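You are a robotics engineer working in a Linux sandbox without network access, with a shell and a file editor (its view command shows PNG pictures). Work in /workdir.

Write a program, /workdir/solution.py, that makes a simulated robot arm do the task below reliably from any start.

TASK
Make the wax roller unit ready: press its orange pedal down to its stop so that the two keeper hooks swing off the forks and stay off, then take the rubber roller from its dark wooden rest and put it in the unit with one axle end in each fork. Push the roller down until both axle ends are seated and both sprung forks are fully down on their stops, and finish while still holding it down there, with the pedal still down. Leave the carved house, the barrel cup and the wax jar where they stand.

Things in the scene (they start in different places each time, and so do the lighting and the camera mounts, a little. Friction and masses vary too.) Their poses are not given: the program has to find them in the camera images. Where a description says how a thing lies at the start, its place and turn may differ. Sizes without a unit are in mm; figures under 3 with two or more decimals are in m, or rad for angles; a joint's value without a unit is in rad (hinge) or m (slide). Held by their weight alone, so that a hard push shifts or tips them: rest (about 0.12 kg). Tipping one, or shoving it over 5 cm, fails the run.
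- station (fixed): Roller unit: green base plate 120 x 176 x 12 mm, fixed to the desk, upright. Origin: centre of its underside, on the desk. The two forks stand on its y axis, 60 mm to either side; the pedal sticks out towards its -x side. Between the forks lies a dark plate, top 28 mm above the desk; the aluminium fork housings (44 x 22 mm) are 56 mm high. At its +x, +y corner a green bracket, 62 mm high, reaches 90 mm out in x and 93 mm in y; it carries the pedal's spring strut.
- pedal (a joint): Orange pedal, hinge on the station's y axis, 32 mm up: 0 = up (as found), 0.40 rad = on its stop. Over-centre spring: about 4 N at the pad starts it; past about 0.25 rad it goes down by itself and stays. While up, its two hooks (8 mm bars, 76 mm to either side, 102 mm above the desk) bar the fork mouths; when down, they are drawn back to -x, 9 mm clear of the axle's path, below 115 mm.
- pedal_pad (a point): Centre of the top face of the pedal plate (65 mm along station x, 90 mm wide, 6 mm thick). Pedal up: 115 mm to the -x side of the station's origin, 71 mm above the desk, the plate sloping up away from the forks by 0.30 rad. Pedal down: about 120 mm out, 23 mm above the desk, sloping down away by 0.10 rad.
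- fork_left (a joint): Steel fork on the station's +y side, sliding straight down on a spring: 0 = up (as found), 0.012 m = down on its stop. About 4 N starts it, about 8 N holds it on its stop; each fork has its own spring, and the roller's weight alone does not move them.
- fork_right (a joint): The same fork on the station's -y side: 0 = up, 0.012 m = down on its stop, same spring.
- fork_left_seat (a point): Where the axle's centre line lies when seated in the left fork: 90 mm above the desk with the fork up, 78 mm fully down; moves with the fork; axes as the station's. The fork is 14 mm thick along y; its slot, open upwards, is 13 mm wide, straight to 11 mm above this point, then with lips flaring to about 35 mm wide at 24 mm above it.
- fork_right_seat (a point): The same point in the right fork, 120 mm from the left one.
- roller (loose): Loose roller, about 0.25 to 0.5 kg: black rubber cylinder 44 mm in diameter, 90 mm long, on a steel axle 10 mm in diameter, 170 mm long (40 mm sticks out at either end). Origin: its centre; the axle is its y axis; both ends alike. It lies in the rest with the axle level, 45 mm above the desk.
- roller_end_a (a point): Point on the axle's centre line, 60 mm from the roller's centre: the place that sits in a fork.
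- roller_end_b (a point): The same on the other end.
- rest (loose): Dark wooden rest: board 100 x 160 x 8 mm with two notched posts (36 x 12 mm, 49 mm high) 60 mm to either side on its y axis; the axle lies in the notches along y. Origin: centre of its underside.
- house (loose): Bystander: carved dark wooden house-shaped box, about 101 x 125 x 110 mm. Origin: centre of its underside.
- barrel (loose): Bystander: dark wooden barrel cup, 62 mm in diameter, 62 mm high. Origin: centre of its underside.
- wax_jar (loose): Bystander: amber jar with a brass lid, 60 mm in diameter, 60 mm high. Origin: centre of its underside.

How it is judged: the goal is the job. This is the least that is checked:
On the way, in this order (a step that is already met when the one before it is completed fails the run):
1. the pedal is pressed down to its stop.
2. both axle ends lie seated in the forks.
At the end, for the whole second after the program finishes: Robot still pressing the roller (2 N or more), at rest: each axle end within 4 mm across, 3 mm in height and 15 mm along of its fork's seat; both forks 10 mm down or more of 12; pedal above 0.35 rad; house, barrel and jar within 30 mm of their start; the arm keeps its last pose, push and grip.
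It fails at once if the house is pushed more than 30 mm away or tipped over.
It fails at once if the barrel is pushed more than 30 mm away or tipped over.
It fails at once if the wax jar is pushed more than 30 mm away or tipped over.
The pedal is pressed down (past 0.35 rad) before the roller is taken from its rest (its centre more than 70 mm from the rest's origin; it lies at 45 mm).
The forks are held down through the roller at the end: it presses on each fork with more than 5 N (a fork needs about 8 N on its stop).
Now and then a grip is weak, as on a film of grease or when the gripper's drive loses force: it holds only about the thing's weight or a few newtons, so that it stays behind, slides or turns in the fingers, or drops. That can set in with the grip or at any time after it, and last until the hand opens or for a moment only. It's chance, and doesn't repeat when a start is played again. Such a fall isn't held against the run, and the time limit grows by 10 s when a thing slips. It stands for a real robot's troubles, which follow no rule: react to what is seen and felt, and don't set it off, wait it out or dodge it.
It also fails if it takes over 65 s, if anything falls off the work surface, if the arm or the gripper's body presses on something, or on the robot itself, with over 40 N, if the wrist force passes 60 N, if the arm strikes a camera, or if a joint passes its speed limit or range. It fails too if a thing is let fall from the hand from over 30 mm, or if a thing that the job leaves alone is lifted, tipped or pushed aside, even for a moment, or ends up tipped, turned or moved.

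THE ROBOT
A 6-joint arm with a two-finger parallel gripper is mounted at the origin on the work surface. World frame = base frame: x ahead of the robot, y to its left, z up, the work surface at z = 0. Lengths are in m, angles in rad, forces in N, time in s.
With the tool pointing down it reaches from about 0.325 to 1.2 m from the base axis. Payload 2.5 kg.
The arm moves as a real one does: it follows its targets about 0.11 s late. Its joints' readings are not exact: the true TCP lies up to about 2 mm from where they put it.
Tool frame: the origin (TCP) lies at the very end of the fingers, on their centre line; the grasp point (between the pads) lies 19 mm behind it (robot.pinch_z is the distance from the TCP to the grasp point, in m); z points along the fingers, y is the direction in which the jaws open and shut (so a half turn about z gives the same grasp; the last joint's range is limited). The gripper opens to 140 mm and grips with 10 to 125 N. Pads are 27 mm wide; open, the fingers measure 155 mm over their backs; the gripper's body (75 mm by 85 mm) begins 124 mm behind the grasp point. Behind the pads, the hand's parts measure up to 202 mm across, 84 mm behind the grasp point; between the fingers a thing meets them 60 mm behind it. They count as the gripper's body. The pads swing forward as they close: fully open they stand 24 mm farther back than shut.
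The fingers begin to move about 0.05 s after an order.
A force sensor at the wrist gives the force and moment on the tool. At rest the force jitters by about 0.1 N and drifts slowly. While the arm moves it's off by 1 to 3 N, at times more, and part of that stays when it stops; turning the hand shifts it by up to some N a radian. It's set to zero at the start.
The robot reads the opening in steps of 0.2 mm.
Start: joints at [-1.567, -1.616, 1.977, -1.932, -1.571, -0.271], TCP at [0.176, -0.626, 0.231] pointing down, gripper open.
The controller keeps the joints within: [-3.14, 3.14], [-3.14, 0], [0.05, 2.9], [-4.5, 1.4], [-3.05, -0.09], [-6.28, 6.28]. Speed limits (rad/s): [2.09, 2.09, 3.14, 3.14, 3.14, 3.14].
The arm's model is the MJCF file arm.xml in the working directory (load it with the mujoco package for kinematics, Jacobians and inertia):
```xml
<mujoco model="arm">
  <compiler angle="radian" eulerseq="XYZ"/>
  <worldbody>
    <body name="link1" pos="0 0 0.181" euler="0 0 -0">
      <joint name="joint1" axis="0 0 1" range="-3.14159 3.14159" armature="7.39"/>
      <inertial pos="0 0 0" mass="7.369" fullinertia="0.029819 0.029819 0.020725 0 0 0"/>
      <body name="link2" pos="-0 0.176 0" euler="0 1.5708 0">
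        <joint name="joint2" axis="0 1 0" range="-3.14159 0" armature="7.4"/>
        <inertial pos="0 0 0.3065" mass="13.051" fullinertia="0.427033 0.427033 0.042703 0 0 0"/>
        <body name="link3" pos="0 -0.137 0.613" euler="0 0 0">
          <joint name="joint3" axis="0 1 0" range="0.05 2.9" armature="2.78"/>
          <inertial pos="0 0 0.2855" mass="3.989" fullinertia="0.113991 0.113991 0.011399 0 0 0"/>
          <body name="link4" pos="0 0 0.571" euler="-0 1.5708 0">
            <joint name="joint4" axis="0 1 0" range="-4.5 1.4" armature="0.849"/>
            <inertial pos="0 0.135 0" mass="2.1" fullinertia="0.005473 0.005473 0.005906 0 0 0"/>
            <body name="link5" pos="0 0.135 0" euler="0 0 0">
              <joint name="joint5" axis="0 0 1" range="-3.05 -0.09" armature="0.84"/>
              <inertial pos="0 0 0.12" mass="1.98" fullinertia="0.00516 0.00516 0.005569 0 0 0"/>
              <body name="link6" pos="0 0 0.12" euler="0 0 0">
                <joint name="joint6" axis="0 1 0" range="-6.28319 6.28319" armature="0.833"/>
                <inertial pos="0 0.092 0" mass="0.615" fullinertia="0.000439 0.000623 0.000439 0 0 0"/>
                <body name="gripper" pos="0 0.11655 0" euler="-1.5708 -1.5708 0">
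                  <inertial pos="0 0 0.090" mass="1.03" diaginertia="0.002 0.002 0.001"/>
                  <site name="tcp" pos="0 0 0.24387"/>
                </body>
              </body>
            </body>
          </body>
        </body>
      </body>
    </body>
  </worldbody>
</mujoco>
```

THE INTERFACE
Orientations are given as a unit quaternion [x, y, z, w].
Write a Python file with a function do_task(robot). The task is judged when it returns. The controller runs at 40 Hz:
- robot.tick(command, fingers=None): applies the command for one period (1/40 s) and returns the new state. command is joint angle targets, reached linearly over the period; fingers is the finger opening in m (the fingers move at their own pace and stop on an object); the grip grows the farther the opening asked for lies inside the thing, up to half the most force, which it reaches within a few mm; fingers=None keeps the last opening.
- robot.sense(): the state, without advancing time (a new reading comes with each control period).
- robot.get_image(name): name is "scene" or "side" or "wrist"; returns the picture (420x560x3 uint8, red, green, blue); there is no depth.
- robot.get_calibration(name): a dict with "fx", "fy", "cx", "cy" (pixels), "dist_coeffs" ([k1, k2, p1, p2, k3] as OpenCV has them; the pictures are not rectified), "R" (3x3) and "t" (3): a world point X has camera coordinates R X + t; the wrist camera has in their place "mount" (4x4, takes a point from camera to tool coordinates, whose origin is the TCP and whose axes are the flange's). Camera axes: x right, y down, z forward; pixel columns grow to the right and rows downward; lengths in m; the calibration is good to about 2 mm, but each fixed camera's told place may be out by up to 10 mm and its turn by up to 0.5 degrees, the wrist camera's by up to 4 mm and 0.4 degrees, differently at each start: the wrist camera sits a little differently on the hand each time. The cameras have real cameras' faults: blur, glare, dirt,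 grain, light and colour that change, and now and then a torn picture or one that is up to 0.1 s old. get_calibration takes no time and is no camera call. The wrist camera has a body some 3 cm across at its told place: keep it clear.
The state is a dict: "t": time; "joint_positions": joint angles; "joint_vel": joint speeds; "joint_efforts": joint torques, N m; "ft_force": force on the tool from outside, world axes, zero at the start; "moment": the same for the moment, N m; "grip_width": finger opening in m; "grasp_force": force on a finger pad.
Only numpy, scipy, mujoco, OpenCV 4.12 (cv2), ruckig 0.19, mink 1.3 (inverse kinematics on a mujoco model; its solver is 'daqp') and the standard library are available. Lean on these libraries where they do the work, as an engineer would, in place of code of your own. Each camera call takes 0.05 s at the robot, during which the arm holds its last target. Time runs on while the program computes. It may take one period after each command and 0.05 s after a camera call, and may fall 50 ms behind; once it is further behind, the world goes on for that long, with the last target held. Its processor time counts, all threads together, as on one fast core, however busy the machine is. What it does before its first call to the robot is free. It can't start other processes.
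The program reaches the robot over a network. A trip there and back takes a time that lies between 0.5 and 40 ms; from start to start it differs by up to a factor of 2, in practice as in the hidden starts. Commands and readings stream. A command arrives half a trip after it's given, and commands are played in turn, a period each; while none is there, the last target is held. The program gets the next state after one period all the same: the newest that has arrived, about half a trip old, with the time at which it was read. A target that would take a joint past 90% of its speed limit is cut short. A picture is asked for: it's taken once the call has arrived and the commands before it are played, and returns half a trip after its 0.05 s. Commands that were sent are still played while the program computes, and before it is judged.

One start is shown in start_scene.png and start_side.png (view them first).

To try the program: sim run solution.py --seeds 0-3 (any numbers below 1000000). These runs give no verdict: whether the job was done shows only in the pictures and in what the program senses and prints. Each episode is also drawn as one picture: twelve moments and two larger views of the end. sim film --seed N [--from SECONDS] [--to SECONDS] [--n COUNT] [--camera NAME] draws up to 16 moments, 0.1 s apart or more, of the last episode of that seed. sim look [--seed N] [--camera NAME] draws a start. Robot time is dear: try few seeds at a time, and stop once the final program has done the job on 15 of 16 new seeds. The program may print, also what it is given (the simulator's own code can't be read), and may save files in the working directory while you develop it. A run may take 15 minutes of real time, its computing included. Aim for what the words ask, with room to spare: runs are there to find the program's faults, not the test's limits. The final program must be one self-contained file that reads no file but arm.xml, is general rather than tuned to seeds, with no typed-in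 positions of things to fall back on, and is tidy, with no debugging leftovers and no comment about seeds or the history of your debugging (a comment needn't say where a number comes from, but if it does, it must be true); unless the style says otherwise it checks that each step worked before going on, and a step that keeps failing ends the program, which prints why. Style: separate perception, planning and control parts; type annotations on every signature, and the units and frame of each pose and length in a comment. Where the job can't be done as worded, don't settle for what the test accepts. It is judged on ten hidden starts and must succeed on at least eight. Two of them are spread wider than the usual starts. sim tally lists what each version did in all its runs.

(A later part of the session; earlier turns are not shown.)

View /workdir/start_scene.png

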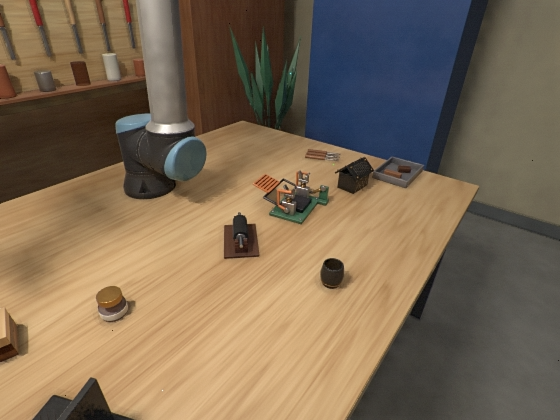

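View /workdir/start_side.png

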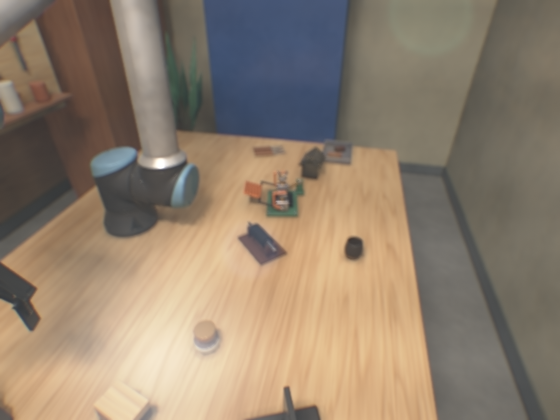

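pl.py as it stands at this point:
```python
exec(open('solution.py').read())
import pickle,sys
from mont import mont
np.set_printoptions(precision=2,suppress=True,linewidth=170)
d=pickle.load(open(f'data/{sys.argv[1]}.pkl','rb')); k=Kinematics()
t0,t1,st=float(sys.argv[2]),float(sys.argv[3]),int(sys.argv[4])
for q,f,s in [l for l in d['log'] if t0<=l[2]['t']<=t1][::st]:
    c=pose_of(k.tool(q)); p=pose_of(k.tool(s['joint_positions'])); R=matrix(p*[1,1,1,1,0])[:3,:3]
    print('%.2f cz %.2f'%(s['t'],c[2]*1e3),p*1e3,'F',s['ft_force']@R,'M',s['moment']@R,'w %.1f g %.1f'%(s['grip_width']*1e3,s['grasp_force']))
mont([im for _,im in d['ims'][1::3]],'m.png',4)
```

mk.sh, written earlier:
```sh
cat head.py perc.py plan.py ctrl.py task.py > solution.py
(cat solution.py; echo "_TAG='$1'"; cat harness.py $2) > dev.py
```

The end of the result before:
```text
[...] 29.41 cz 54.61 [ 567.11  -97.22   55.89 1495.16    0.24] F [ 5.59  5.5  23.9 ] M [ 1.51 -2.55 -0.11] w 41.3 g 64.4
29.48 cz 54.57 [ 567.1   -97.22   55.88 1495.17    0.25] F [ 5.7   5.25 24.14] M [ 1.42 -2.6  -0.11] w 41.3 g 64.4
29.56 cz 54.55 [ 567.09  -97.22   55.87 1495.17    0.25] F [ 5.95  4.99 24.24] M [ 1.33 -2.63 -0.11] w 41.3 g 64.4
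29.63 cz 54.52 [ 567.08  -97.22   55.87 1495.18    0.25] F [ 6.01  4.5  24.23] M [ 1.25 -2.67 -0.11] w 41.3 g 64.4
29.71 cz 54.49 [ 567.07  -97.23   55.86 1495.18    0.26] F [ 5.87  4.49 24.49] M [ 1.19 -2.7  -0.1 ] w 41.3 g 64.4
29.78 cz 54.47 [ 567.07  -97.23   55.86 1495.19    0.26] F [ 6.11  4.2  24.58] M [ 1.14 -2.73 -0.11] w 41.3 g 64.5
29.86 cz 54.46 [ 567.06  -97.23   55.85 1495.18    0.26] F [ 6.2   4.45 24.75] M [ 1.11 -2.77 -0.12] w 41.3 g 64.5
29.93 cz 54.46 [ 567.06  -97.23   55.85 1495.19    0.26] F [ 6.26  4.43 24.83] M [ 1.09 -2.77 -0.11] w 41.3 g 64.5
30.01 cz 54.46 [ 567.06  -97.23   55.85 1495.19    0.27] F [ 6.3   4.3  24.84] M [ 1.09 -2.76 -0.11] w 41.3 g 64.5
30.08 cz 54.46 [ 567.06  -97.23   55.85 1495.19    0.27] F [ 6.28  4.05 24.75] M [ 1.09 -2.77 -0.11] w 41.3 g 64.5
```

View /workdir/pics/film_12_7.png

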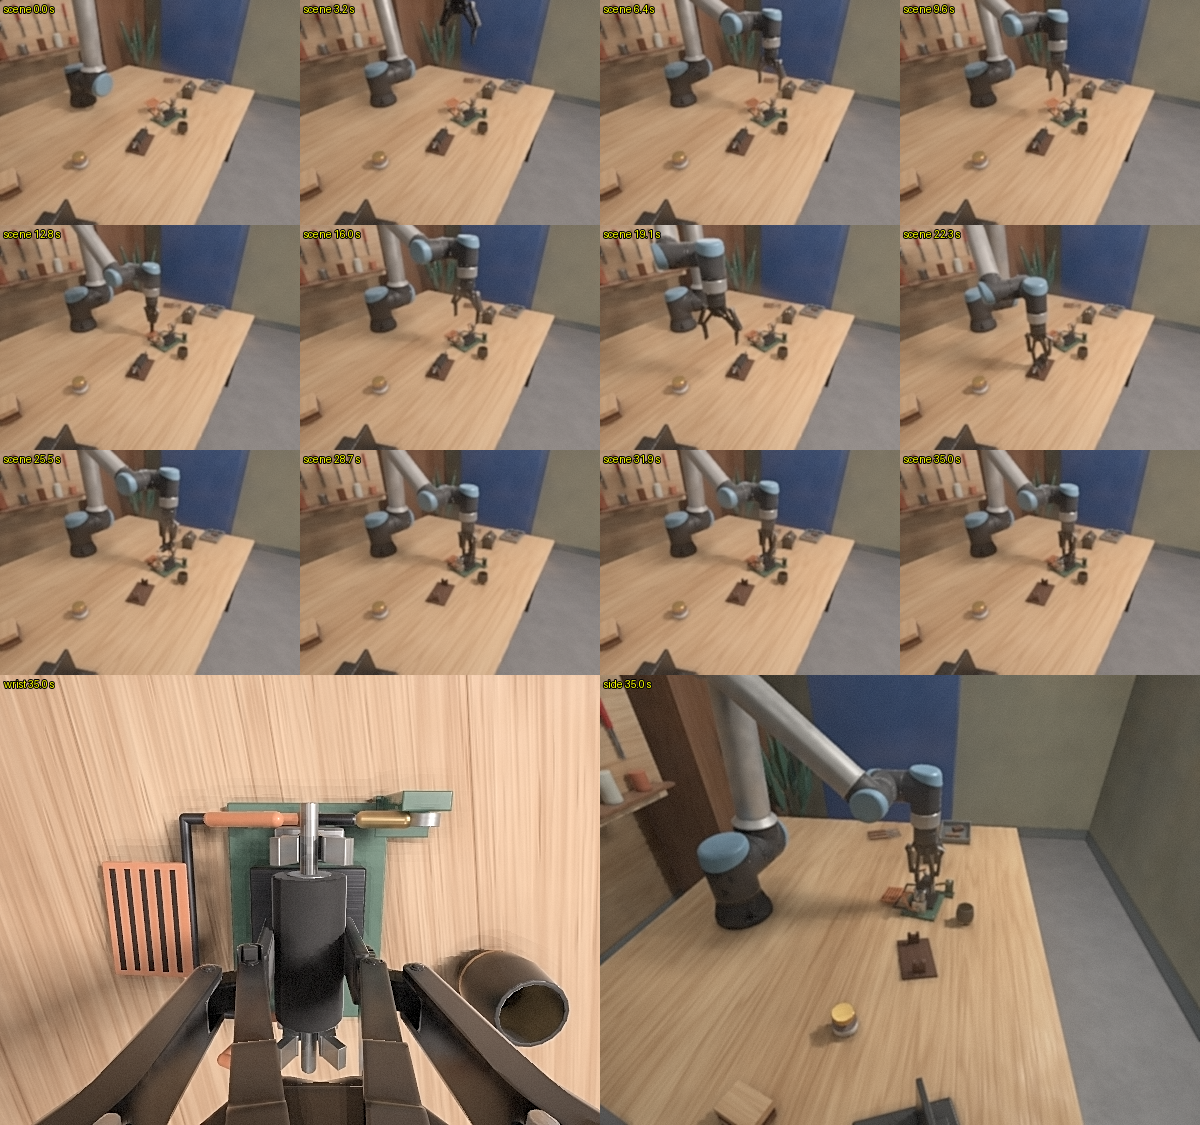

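```bash
cd /workdir; cat > hook.py <<'E'
_K=Kinematics(); _S=dict(n=0,armed=False,p0=None)
def _hook(r,q,f):
    if not r.log: return f
    st=r.log[-1][2]; p=pose_of(_K.tool(st['joint_positions']))
    if _S['p0'] is None and st['grasp_force']>40 and st['grip_width']>.03: _S['p0']=p
    if _S['p0'] is not None and not _S['armed']:
        d=np.linalg.norm(p[:2]-_S['p0'][:2])
        _S['armed']={'lift':p[2]>.09,'mid':d>.13,'late':d>.23,'over':d>.2 and p[2]<.12}.get(_MODE,False)
    if _S['armed'] and _S['n']<16:
        _S['n']+=1; return .047
    return f
_pick=Job.pick
def _p(s,roller,station,fallen):
    if not fallen and _MODE=='pitch': roller=roller+(0,0,0,0,.3)
    if not fallen and _MODE=='along': roller=shifted(roller,(.013,0,0))
    return _pick(s,roller,station,fallen)
Job.pick=_p
E
cat > emu.sh <<'E'
# mode seed
sh mk.sh e$1$2; (cat dev.py; echo "_MODE='$1'"; cat hook.py) > emu.py; echo "== $1"; sim run emu.py --seeds $2
E
sh emu.sh lift 8; sh emu.sh mid 9; sh emu.sh over 10; sh emu.sh pitch 11; sh emu.sh along 12
```

```text
== lift
seed 8: ran (49.18 s, 1.72 s of it while the program computed)
  peaks (forces smoothed over 0.04 s; joint_speed as a share of its limit): {'wrist_N': 35.48, 'joint_speed': 0.66}
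  printed:
      find_station (array([ 0.5063, -0.2175,  0.    ,  0.1612,  0.    ]), 0.62)
      locate_station [ 0.5061 -0.2195  0.      0.1721  0.    ]
      push_down (True, np.float64(0.023), 15.2667)
      pedal_is_up False
      find_rollers [([0.639, 0.151, 0.045, 1.52, 0.0], 0.83), ([0.633, 0.478, 0.045, 1.75, 0.0], 0.39), ([0.643, 0.188, 0.045, 1.324, 0.0], 0.17)]
      refine_roller (array([0.6386, 0.1501, 0.045 , 1.5284, 0.    ]), 0.93)
      pick (array([0.   , 0.   , 0.022]), 23.7333)
    the roller did not come up in the fingers; looking for the roller again
      find_rollers [([0.637, 0.151, 0.049, 1.519, 0.085], 0.86), ([0.516, -0.283, 0.047, 0.16, -0.119], 0.55), ([0.628, 0.484, 0.07, 1.788, -0.29], 0.47)]
      refine_roller (array([ 0.6372,  0.1497,  0.047 , -1.6163,  0.    ]), 0.91)
      pick (array([0.   , 0.   , 0.022]), 40.3083)
      push_down (True, np.float64(0.0578), 47.5333)
    Roller seated and held down: axle +1.8 mm from the stops, 12.2 N on the lesser fork
    log elift8_0522 t 47.8333
seed 8 drawn, picture: /workdir/pics/film_13_8.png
1 run
== mid
seed 9: ran (57.01 s, 1.73 s of it while the program computed)
  peaks (forces smoothed over 0.04 s; joint_speed as a share of its limit): {'wrist_N': 41.49, 'joint_speed': 0.67}
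  printed:
      find_station (array([0.5259, 0.105 , 0.    , 0.1599, 0.    ]), 0.63)
      locate_station [0.5268 0.1061 0.     0.1643 0.    ]
      push_down (True, np.float64(0.0229), 14.525)
      pedal_is_up False
      find_rollers [([0.635, -0.201, 0.045, 2.135, 0.0], 0.84), ([0.652, -0.235, 0.045, 1.877, 0.0], 0.18), ([0.573, 0.045, 0.045, 1.499, 0.0], 0.12)]
      refine_roller (array([ 0.6356, -0.2009,  0.045 ,  2.1408,  0.    ]), 0.84)
      pick (array([0.   , 0.   , 0.022]), 22.875)
    the roller fell from the fingers; looking for the roller again
      find_rollers [([0.561, -0.007, 0.051, 2.005, -0.641], 0.69), ([0.662, 0.581, 0.121, 2.953, 0.19], 0.33), ([0.544, 0.537, 0.043, 2.137, 0.029], 0.25)]
      refine_roller (array([ 0.5619, -0.007 ,  0.0528, -1.1403,  0.6472]), 0.7)
      pick (array([-0.   , -0.   ,  0.022]), 42.2583)
      push_down (True, np.float64(0.0605), 49.9833)
    Not seated yet: axle +4.5 mm from the stops, 6.5 N on the lesser fork
      push_down (True, np.float64(0.0557), 55.3583)
    Roller seated and held down: axle -0.3 mm from the stops, 13.5 N on the lesser fork
    log emid9_8316 t 55.6583
seed 9 drawn, picture: /workdir/pics/film_14_9.png
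1 run
== over
seed 10: stopped at 65.00 s: out of time (65.0 s, 4.29 s of it while the program computed)
  peaks (forces smoothed over 0.04 s; joint_speed as a share of its limit): {'wrist_N': 11.9, 'joint_speed': 0.67}
  printed:
      find_station (array([ 0.5616, -0.1109,  0.    ,  6.0686,  0.    ]), 0.79)
      locate_station [ 0.5565 -0.1133  0.      6.0717  0.    ]
      push_down (True, np.float64(0.023), 14.7417)
      pedal_is_up False
      find_rollers [([0.546, 0.187, 0.045, 1.65, 0.0], 0.83), ([0.584, -0.167, 0.045, 1.191, 0.0], 0.19), ([0.547, 0.224, 0.045, 1.351, 0.0], 0.17)]
      refine_roller (array([0.5456, 0.1871, 0.045 , 1.6563, 0.    ]), 0.9)
      pick (array([0.   , 0.   , 0.022]), 23.0333)
    the roller fell from the fingers; looking for the roller again
      find_rollers [([0.67, 0.602, 0.091, 2.981, 0.09], 0.33), ([0.589, -0.13, 0.075, 1.434, -0.273], 0.3), ([0.604, 0.512, 0.041, 2.298, 0.147], 0.3)]
      refine_roller (array([ 0.665 ,  0.6131,  0.0388, -0.119 , -0.2821]), 0.1)
      refine_roller (array([ 0.5921, -0.1191,  0.0556, -1.6371,  0.0866]), 0.24)
    the roller is not to be seen; looking for the roller again
      find_rollers [([0.676, 0.616, 0.067, 2.98, 0.11], 0.32), ([0.601, 0.509, 0.039, 2.32, 0.292], 0.3), ([0.54, -0.179, 0.03, 3.022, 0.024], 0.3)]
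      refine_roller (array([ 0.6756,  0.613 ,  0.0346, -0.0227,  0.1181]), 0.16)
      refine_roller (array([ 0.6043,  0.5039,  0.0591, -0.8845, -0.4844]), 0.36)
    the roller is not to be seen; looking for the roller again
      find_rollers [([0.67, 0.602, 0.091, 2.982, 0.089], 0.33), ([0.606, 0.512, 0.041, 2.249, 0.177], 0.3), ([0.54, -0.178, 0.028, 3.024, 0.012], 0.29)]
      refine_roller (array([ 0.6641,  0.6075,  0.0575, -0.1254, -0.4087]), 0.09)
      refine_roller (array([ 0.6042,  0.5027,  0.0648, -1.022 , -0.5338]), 0.34)
    the roller is not to be seen; looking for the roller again
seed 10 drawn, picture: /workdir/pics/film_15_10.png
1 run
== pitch
seed 11: ran (41.97 s, 0.82 s of it while the program computed)
  peaks (forces smoothed over 0.04 s; joint_speed as a share of its limit): {'wrist_N': 37.34, 'joint_speed': 0.67}
  printed:
      find_station (array([ 0.5016, -0.2714,  0.    ,  5.9938,  0.    ]), 0.73)
      locate_station [ 0.505  -0.2757  0.      5.999   0.    ]
      push_down (True, np.float64(0.023), 15.075)
      pedal_is_up False
      find_rollers [([0.648, 0.122, 0.045, 1.066, 0.0], 0.8), ([0.521, -0.196, 0.045, 2.965, 0.0], 0.36), ([0.481, -0.333, 0.045, 2.812, 0.0], 0.36)]
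      refine_roller (array([0.6479, 0.1222, 0.045 , 1.0702, 0.    ]), 0.89)
      pick (array([-0.   ,  0.   ,  0.022]), 23.6417)
      push_down (True, np.float64(0.0578), 35.2667)
    Not seated yet: axle +1.8 mm from the stops, 7.3 N on the lesser fork
      push_down (True, np.float64(0.0557), 40.3667)
    Roller seated and held down: axle -0.3 mm from the stops, 12.1 N on the lesser fork
    log epitch11_8970 t 40.6667
seed 11 drawn, picture: /workdir/pics/film_16_11.png
1 run
== along
seed 12: ran (42.49 s, 0.66 s of it while the program computed)
  peaks (forces smoothed over 0.04 s; joint_speed as a share of its limit): {'wrist_N': 28.61, 'joint_speed': 0.68}
  printed:
      find_station (array([0.489 , 0.1751, 0.    , 6.0857, 0.    ]), 0.6)
      locate_station [0.4864 0.1741 0.     6.0856 0.    ]
      push_down (True, np.float64(0.0229), 14.6083)
      pedal_is_up False
      find_rollers [([0.499, -0.069, 0.045, 1.49, 0.0], 0.92), ([0.497, -0.032, 0.045, 1.778, 0.0], 0.19), ([0.501, -0.102, 0.045, 1.792, 0.0], 0.17)]
      refine_roller (array([ 0.4992, -0.0695,  0.045 ,  1.4912,  0.    ]), 0.91)
      pick (array([0.   , 0.   , 0.022]), 22.8333)
      push_down (True, np.float64(0.0813), 30.2583)
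    Not seated yet: axle +25.3 mm from the stops, 5.2 N on the lesser fork
      push_down (False, np.float64(0.0506), 35.4833)
    Not seated yet: axle -6.5 mm from the stops, 3.6 N on the lesser fork
      push_down (True, np.float64(0.0549), 40.8833)
    Roller seated and held down: axle -1.1 mm from the stops, 13.2 N on the lesser fork
    log ealong12_6978 t 41.1833
seed 12 drawn, picture: /workdir/pics/film_17_12.png
1 run
```

```bash
cd /workdir; python pl.py ealong12_6978 26 31 6 | cut -c1-150; python pl.py emid9_8316 41.5 44 3 | cut -c1-150; sim film --seed 9 --from 23.5 --to 27 --n 12;  sim film --seed 12 --from 29 --to 34 --n 8 --camera wrist
```

View /workdir/pics/film_15_10.png

View /workdir/m.png

```text
26.01 cz 99.46 [ 486.63  174.08  104.41 1373.27    0.03] F [ 0.03 -0.93  2.84] M [-0.17  0.25  0.05] w 41.3 g 62.1
26.16 cz 99.02 [ 486.7   174.11   97.93 1373.26   -0.04] F [ 0.58 -1.01  5.14] M [ 0.16  0.19 -0.01] w 41.3 g 62.2
26.31 cz 97.22 [ 486.84  174.06   98.07 1373.29    0.05] F [-0.57  1.61  4.62] M [ 0.66  0.45 -0.1 ] w 41.3 g 62.3
26.46 cz 95.42 [ 486.84  174.06   96.88 1373.19    0.06] F [-0.16  1.44  4.41] M [ 0.59  0.42 -0.09] w 41.3 g 62.3
26.61 cz 93.62 [ 486.84  174.07   95.13 1373.05    0.05] F [0.17 1.39 5.72] M [ 0.63  0.4  -0.09] w 41.3 g 62.3
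26.76 cz 91.82 [ 486.87  174.08   93.36 1372.85    0.02] F [0.4  1.49 5.21] M [ 0.65  0.38 -0.11] w 41.3 g 62.4
26.91 cz 90.46 [ 487.16  174.2    91.96 1372.57   -0.3 ] F [ 2.28  4.48 14.78] M [ 1.64  0.   -0.24] w 41.3 g 63.3
27.06 cz 89.85 [ 487.34  174.29   91.18 1371.76   -0.5 ] F [ 3.23  4.84 17.44] M [ 1.71  0.13 -0.29] w 41.3 g 63.6
27.21 cz 89.30 [ 487.37  174.31   90.69 1370.44   -0.59] F [ 4.23  3.98 17.29] M [ 1.39 -0.23 -0.24] w 41.3 g 63.7
27.36 cz 88.75 [ 487.39  174.35   90.22 1369.24   -0.67] F [ 4.39  3.08 16.59] M [ 1.13 -0.28 -0.22] w 41.3 g 63.7
27.51 cz 88.19 [ 487.37  174.32   89.7  1368.26   -0.61] F [ 4.12  2.72 16.8 ] M [ 0.95 -0.25 -0.16] w 41.3 g 63.8
27.66 cz 87.64 [ 487.36  174.33   89.18 1367.51   -0.62] F [ 3.75  2.49 16.77] M [ 0.79 -0.14 -0.14] w 41.3 g 63.8
27.81 cz 87.10 [ 487.36  174.35   88.66 1366.97   -0.67] F [ 3.53  2.31 17.01] M [ 0.66 -0.15 -0.13] w 41.3 g 63.9
27.96 cz 86.55 [ 487.34  174.33   88.13 1366.51   -0.62] F [ 3.21  2.02 17.5 ] M [ 0.61 -0.09 -0.11] w 41.3 g 63.9
28.11 cz 86.01 [ 487.32  174.34   87.6  1366.17   -0.64] F [ 3.56  1.65 17.44] M [ 0.6  -0.17 -0.09] w 41.3 g 64.0
28.26 cz 85.49 [ 487.33  174.36   87.09 1365.92   -0.7 ] F [ 3.98  1.63 18.04] M [ 0.57 -0.24 -0.12] w 41.3 g 64.0
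28.41 cz 84.99 [ 487.32  174.36   86.59 1365.65   -0.68] F [ 3.8   1.27 17.57] M [ 0.53 -0.2  -0.1 ] w 41.3 g 64.1
28.56 cz 84.48 [ 487.32  174.35   86.09 1365.41   -0.67] F [ 3.4   1.27 17.76] M [ 0.5  -0.07 -0.1 ] w 41.3 g 64.1
28.71 cz 83.97 [ 487.32  174.36   85.57 1365.19   -0.68] F [ 3.84  1.08 17.61] M [ 0.52 -0.2  -0.09] w 41.3 g 64.2
28.86 cz 83.47 [ 487.33  174.38   85.07 1364.96   -0.73] F [ 4.05  1.31 17.81] M [ 0.5  -0.29 -0.1 ] w 41.3 g 64.3
29.01 cz 82.98 [ 487.34  174.38   84.59 1364.72   -0.73] F [ 4.02  0.92 17.84] M [ 0.44 -0.25 -0.1 ] w 41.3 g 64.3
29.16 cz 82.49 [ 487.33  174.37   84.1  1364.47   -0.72] F [ 3.84  0.99 17.53] M [ 0.41 -0.25 -0.08] w 41.3 g 64.4
29.31 cz 81.99 [ 487.34  174.39   83.61 1364.27   -0.76] F [ 4.59  1.01 17.39] M [ 0.37 -0.37 -0.07] w 41.3 g 64.4
29.46 cz 81.51 [ 487.35  174.41   83.12 1364.08   -0.82] F [ 4.79  1.47 16.96] M [ 0.33 -0.51 -0.07] w 41.3 g 64.5
29.61 cz 81.01 [ 487.37  174.43   82.65 1363.87   -0.86] F [ 5.04  1.04 16.77] M [ 0.34 -0.59 -0.05] w 41.3 g 64.6
29.76 cz 80.49 [ 487.37  174.44   82.16 1363.7    -0.86] F [ 4.99  1.14 16.46] M [ 0.31 -0.61 -0.05] w 41.3 g 64.6
29.91 cz 79.98 [ 487.38  174.44   81.65 1363.6    -0.89] F [ 4.7   1.39 17.86] M [ 0.4  -0.67 -0.05] w 41.3 g 64.8
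30.06 cz 79.71 [ 487.49  174.45   81.37 1363.47   -0.93] F [ 4.29  4.63 25.01] M [ 1.66 -0.29 -0.1 ] w 41.3 g 65.5
30.21 cz 79.67 [ 487.5   174.47   81.32 1363.22   -0.94] F [ 3.89  4.79 26.13] M [ 1.67 -0.2  -0.08] w 41.3 g 65.6
30.36 cz 79.66 [ 487.47  174.47   81.33 1363.03   -0.94] F [ 3.89  3.98 25.38] M [ 1.38 -0.19 -0.05] w 41.3 g 65.6
30.51 cz 79.66 [ 487.47  174.47   81.33 1363.     -0.95] F [ 3.97  3.84 25.5 ] M [ 1.37 -0.18 -0.04] w 41.3 g 65.6
30.66 cz 81.17 [ 487.45  174.47   81.39 1362.99   -0.94] F [ 4.3   2.55 22.51] M [ 0.9  -0.31 -0.06] w 41.3 g 65.3
30.81 cz 86.11 [ 486.88  174.4    83.65 1362.98   -0.63] F [ 3.92 -4.11  3.98] M [-1.45 -0.58  0.22] w 41.3 g 63.5
30.96 cz 91.06 [ 486.72  174.33   88.21 1362.93   -0.48] F [ 2.04 -4.92  3.36] M [-1.66 -0.47  0.25] w 41.3 g 63.4
41.51 cz 33.48 [  557.5      2.47    33.84 -1140.33   500.13] F [-0.02  0.11 -0.77] M [-0.01 -1.14 -0.  ] w 66.0 g 0.0
41.58 cz 33.48 [  557.44     2.61    33.55 -1140.31   500.11] F [ 0.1  -0.33 -0.6 ] M [-0.03 -1.15  0.01] w 66.0 g 0.0
41.66 cz 33.48 [  557.46     2.63    33.49 -1140.3    500.05] F [ 0.07 -0.3  -0.54] M [ 0.01 -1.15 -0.  ] w 66.0 g 0.0
41.73 cz 33.48 [  557.47     2.63    33.48 -1140.29   500.02] F [-0.16 -0.42 -0.52] M [ 0.01 -1.15 -0.01] w 63.2 g 0.0
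41.81 cz 33.48 [  557.48     2.63    33.48 -1140.29   500.  ] F [-0.02 -0.22 -0.66] M [ 0.   -1.14  0.  ] w 58.0 g 0.0
41.88 cz 33.48 [  557.48     2.63    33.48 -1140.29   500.  ] F [-0.05 -0.22 -0.55] M [ 0.   -1.14 -0.01] w 52.6 g 0.0
41.96 cz 33.48 [  557.48     2.63    33.48 -1140.29   500.  ] F [ 0.07 -0.21 -0.68] M [-0.   -1.15 -0.01] w 47.4 g 0.0
42.03 cz 33.48 [  557.45     2.58    33.48 -1140.32   499.95] F [ 0.91 -1.94  3.01] M [-0.55 -0.8   0.3 ] w 42.8 g 24.6
42.11 cz 33.48 [  557.56     2.49    33.6  -1140.28   499.75] F [ 0.6  -2.2   3.43] M [-0.6  -0.68  0.34] w 41.3 g 62.0
42.18 cz 33.48 [  557.56     2.49    33.61 -1140.27   499.75] F [ 0.58 -2.29  3.57] M [-0.57 -0.7   0.34] w 41.3 g 62.0
42.26 cz 33.48 [  557.56     2.49    33.61 -1140.27   499.75] F [ 0.73 -2.34  3.54] M [-0.59 -0.7   0.35] w 41.3 g 62.0
42.33 cz 34.27 [  557.56     2.49    33.63 -1140.28   499.75] F [ 0.76 -2.23  3.2 ] M [-0.57 -0.76  0.32] w 41.3 g 62.0
42.41 cz 38.31 [  557.44     2.52    34.13 -1140.36   499.87] F [ 2.2  -0.08 -7.63] M [ 0.07 -2.89 -0.11] w 41.1 g 61.8
42.48 cz 43.26 [  557.13     2.71    36.63 -1140.58   500.46] F [ 0.85 -0.77 -6.55] M [-0.07 -1.95  0.07] w 41.1 g 61.9
42.56 cz 48.21 [  557.11     2.74    40.9  -1140.56   500.52] F [-0.9   0.09 -5.68] M [-0.04 -1.94  0.03] w 41.1 g 61.9
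42.63 cz 53.16 [  557.18     2.71    45.72 -1140.49   500.39] F [-0.92  0.01 -4.37] M [-0.02 -1.91  0.05] w 41.1 g 61.9
42.71 cz 58.11 [  557.23     2.7     50.66 -1140.45   500.31] F [ 0.7  -0.19 -5.7 ] M [-0.   -1.88  0.  ] w 41.1 g 61.9
42.78 cz 63.06 [  557.25     2.69    55.62 -1140.43   500.27] F [ 0.24 -0.09 -5.99] M [-0.   -1.88 -0.  ] w 41.1 g 61.9
42.86 cz 68.01 [  557.25     2.69    60.56 -1140.43   500.27] F [ 0.03  1.42 -4.82] M [ 0.02 -1.88 -0.01] w 41.1 g 61.9
42.93 cz 72.96 [  557.25     2.69    65.51 -1140.43   500.26] F [ 0.3   0.31 -5.2 ] M [ 0.01 -1.87 -0.01] w 41.1 g 61.9
43.01 cz 77.91 [  557.25     2.69    70.46 -1140.43   500.26] F [-0.56 -0.47 -4.63] M [-0.   -1.88  0.01] w 41.1 g 61.9
43.08 cz 82.86 [  557.25     2.69    75.41 -1140.43   500.27] F [ 0.27 -0.66 -5.99] M [-0.   -1.89 -0.02] w 41.1 g 61.9
43.16 cz 87.81 [  557.25     2.69    80.36 -1140.43   500.27] F [ 0.29 -0.28 -5.79] M [-0.   -1.87  0.01] w 41.1 g 61.9
43.23 cz 92.76 [  557.25     2.69    85.31 -1140.43   500.27] F [ 0.16 -0.07 -5.63] M [-0.01 -1.89 -0.01] w 41.1 g 61.9
43.31 cz 97.71 [  557.25     2.69    90.25 -1140.43   500.27] F [-0.48  0.39 -4.63] M [ 0.01 -1.88 -0.  ] w 41.1 g 61.9
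43.38 cz 102.66 [  557.26     2.69    95.2  -1140.43   500.27] F [-0.61 -0.06 -4.8 ] M [-0.   -1.88 -0.  ] w 41.1 g 61.9
43.46 cz 107.61 [  557.26     2.69   100.15 -1140.43   500.27] F [-0.79 -0.82 -5.41] M [ 0.   -1.87  0.02] w 41.1 g 61.9
43.53 cz 112.56 [  557.26     2.69   105.1  -1140.43   500.28] F [-0.34 -0.68 -6.95] M [-0.01 -1.88 -0.01] w 41.1 g 61.9
43.61 cz 117.51 [  557.26     2.69   110.04 -1140.43   500.28] F [-0.46  0.14 -5.26] M [ 0.   -1.87  0.  ] w 41.1 g 61.9
43.68 cz 122.46 [  557.26     2.69   114.99 -1140.43   500.28] F [ 0.38 -0.37 -4.69] M [-0.01 -1.88 -0.01] w 41.1 g 61.9
43.76 cz 127.41 [  557.26     2.69   119.94 -1140.43   500.28] F [ 0.54 -0.25 -4.41] M [ 0.01 -1.89  0.  ] w 41.1 g 61.9
43.83 cz 131.80 [  557.26     2.69   124.88 -1140.43   500.28] F [-0.18 -0.41 -5.15] M [-0.01 -1.88  0.  ] w 41.1 g 61.9
43.91 cz 133.00 [  557.33     2.65   129.37 -1140.37   500.14] F [-0.65 -0.49 -4.48] M [ 0.   -1.79  0.  ] w 41.1 g 61.9
43.98 cz 133.00 [  557.43     2.6    131.88 -1140.26   499.89] F [ 0.86 -0.37 -4.96] M [ 0.   -1.83 -0.01] w 41.1 g 61.9
picture: /workdir/pics/part_0_9.png
picture: /workdir/pics/part_1_12.png
```

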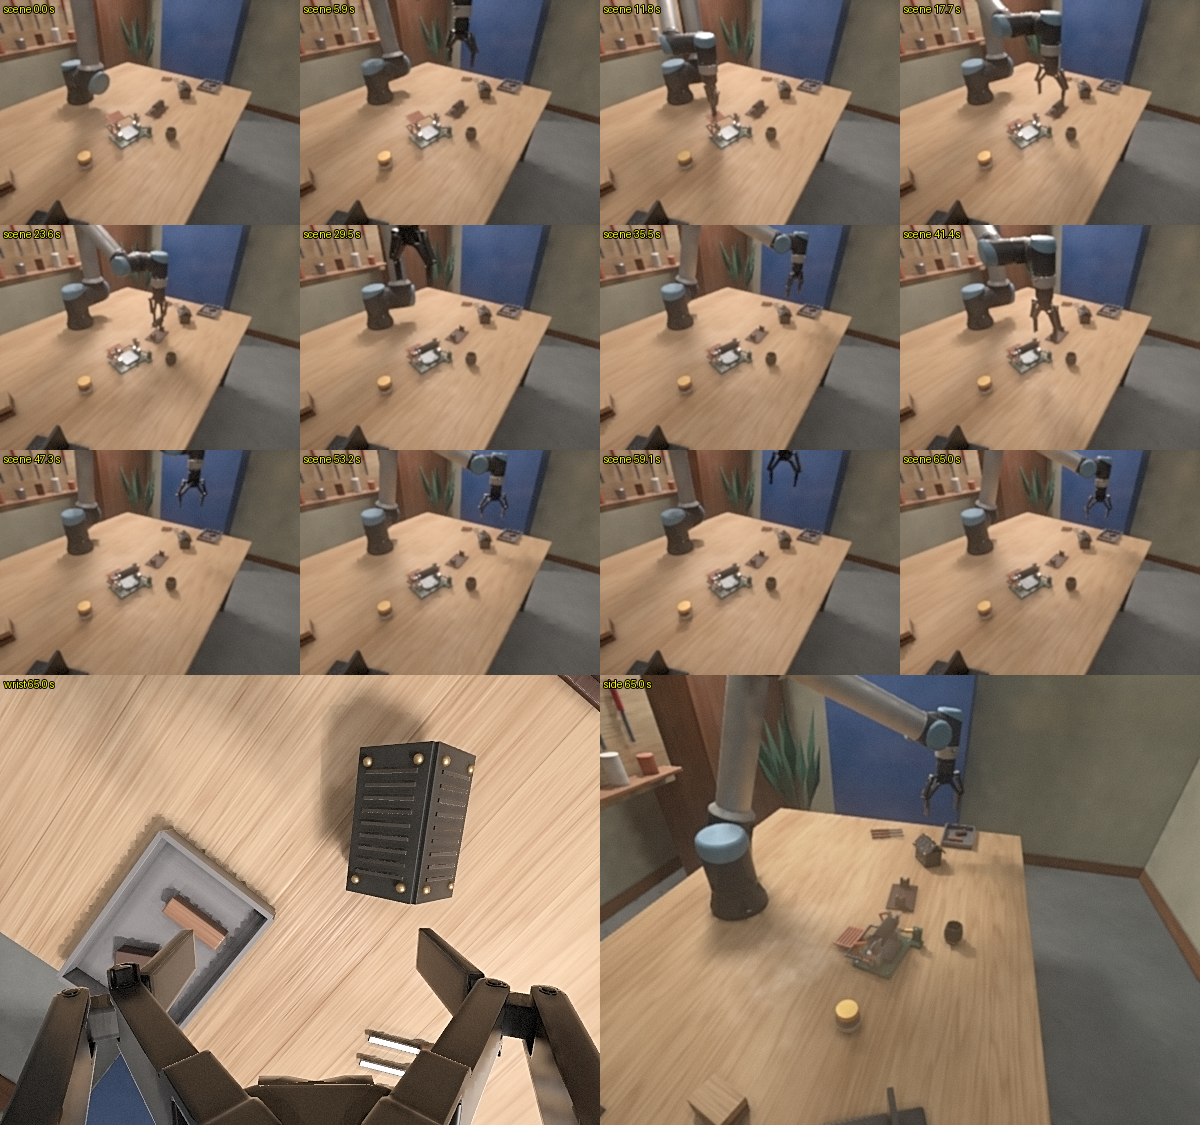

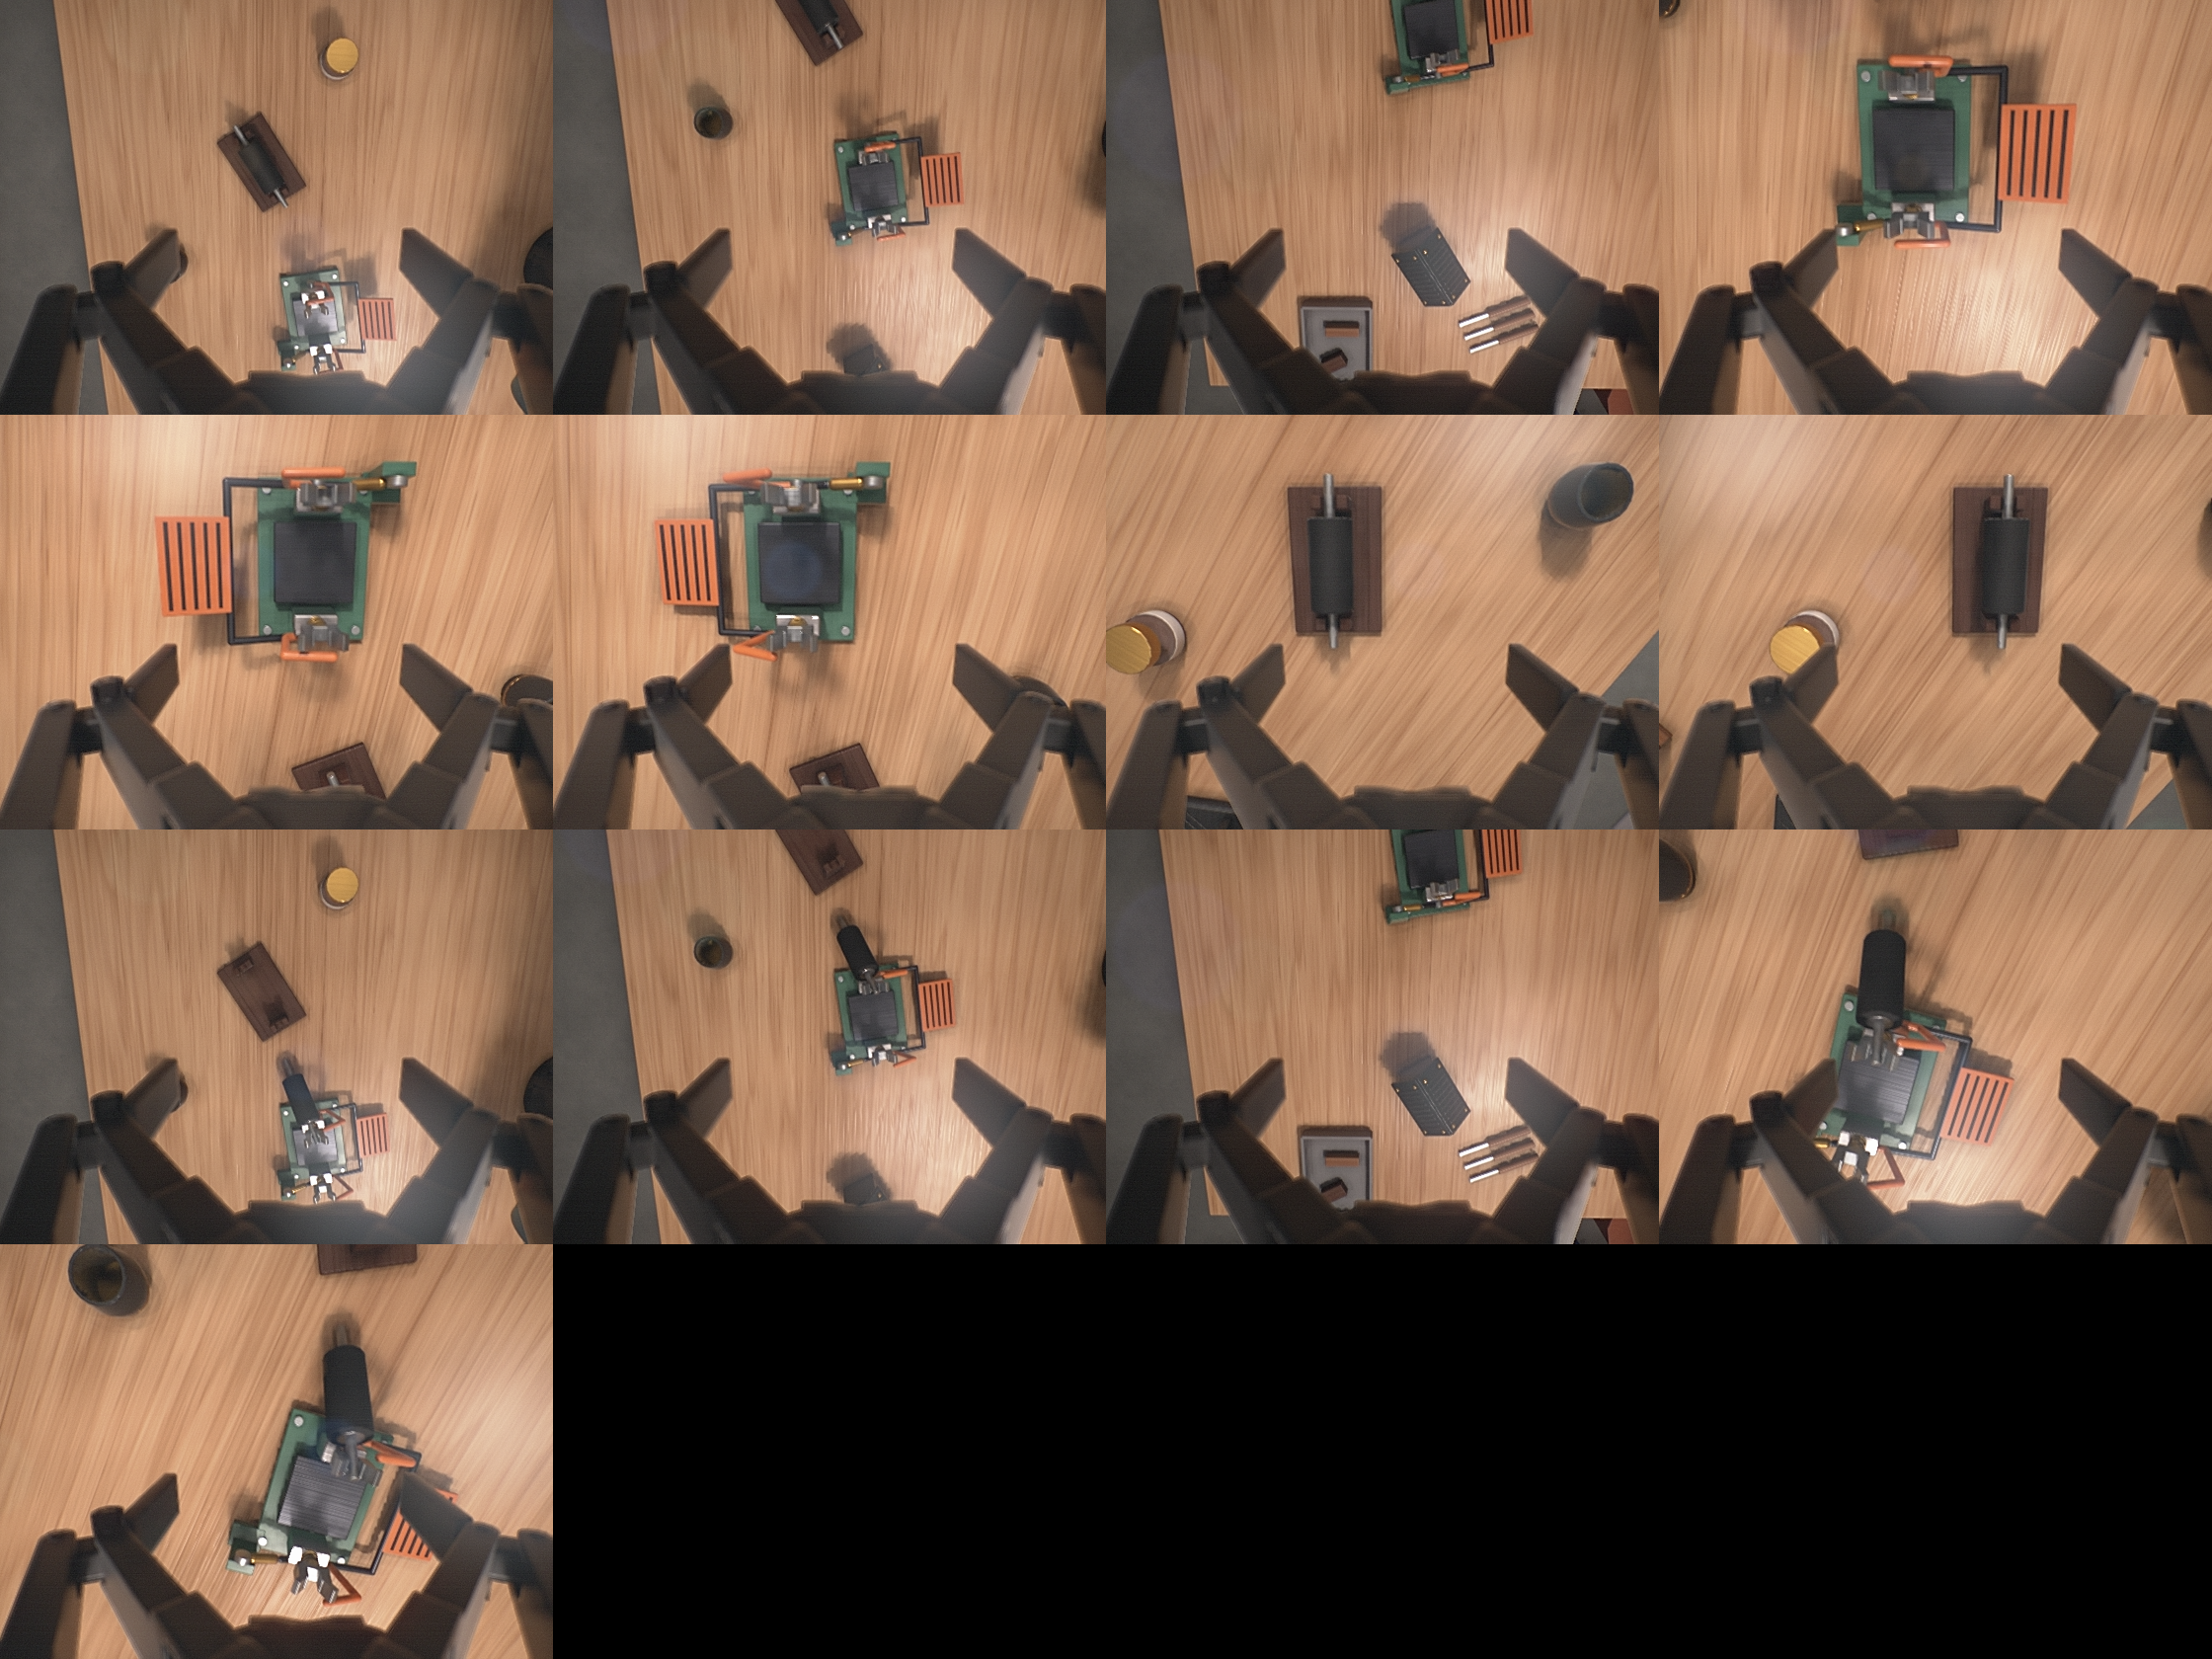

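```bash
cd /workdir; ls data; cat > pk.py <<'E'
exec(open('lib.py').read())
for tag in sys.argv[1:]:
    d,_,_=load(tag); L=[s for q,f,s in d['log']]; F=np.array([np.linalg.norm(s['ft_force']) for s in L]); i=F.argmax()
    print(tag); 
    for s in L[i-6:i+5:2]: print(' ',s['t'],s['ft_force'],K.tool(s['joint_positions'])[2,3])
E
python pk.py emid9_8316 elift8_0522
```

View /workdir/pics/part_1_12.png

```text
a_2534.pkl
a_5413.pkl
b_1910.pkl
b_5059.pkl
b_6751.pkl
b_7158.pkl
b_8677.pkl
b_9130.pkl
ealong12_6978.pkl
elift8_0522.pkl
emid9_8316.pkl
epitch11_8970.pkl
p1_0.pkl
p1_1.pkl
p1_2.pkl
emid9_8316
  54.0833 [-4.14    0.3268 10.5314] 0.05633710190835253
  54.1333 [-10.7267   1.0417  24.676 ] 0.05589730851773683
  54.1833 [-17.2477   1.7559  35.8665] 0.055692504191943604
  54.2333 [-19.1662   1.8571  39.7347] 0.05560777792874691
  54.2833 [-17.0036   2.068   36.6395] 0.055619915917569124
  54.3333 [-13.2209   2.4816  31.3336] 0.05568486916702517
elift8_0522
  47.1333 [-5.4819  8.684  19.9684] 0.0579995083092055
  47.1833 [-8.9693 11.6549 27.8178] 0.057852664027527506
  47.2333 [-10.6797  13.2925  31.4195] 0.05777080939888435
  47.2833 [-10.7927  13.6495  31.7847] 0.057749029372646615
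  47.3333 [-9.7446 13.6494 30.7017] 0.057759570393505155
  47.3833 [-8.2878 13.4295 28.9161] 0.057781504678536294
```

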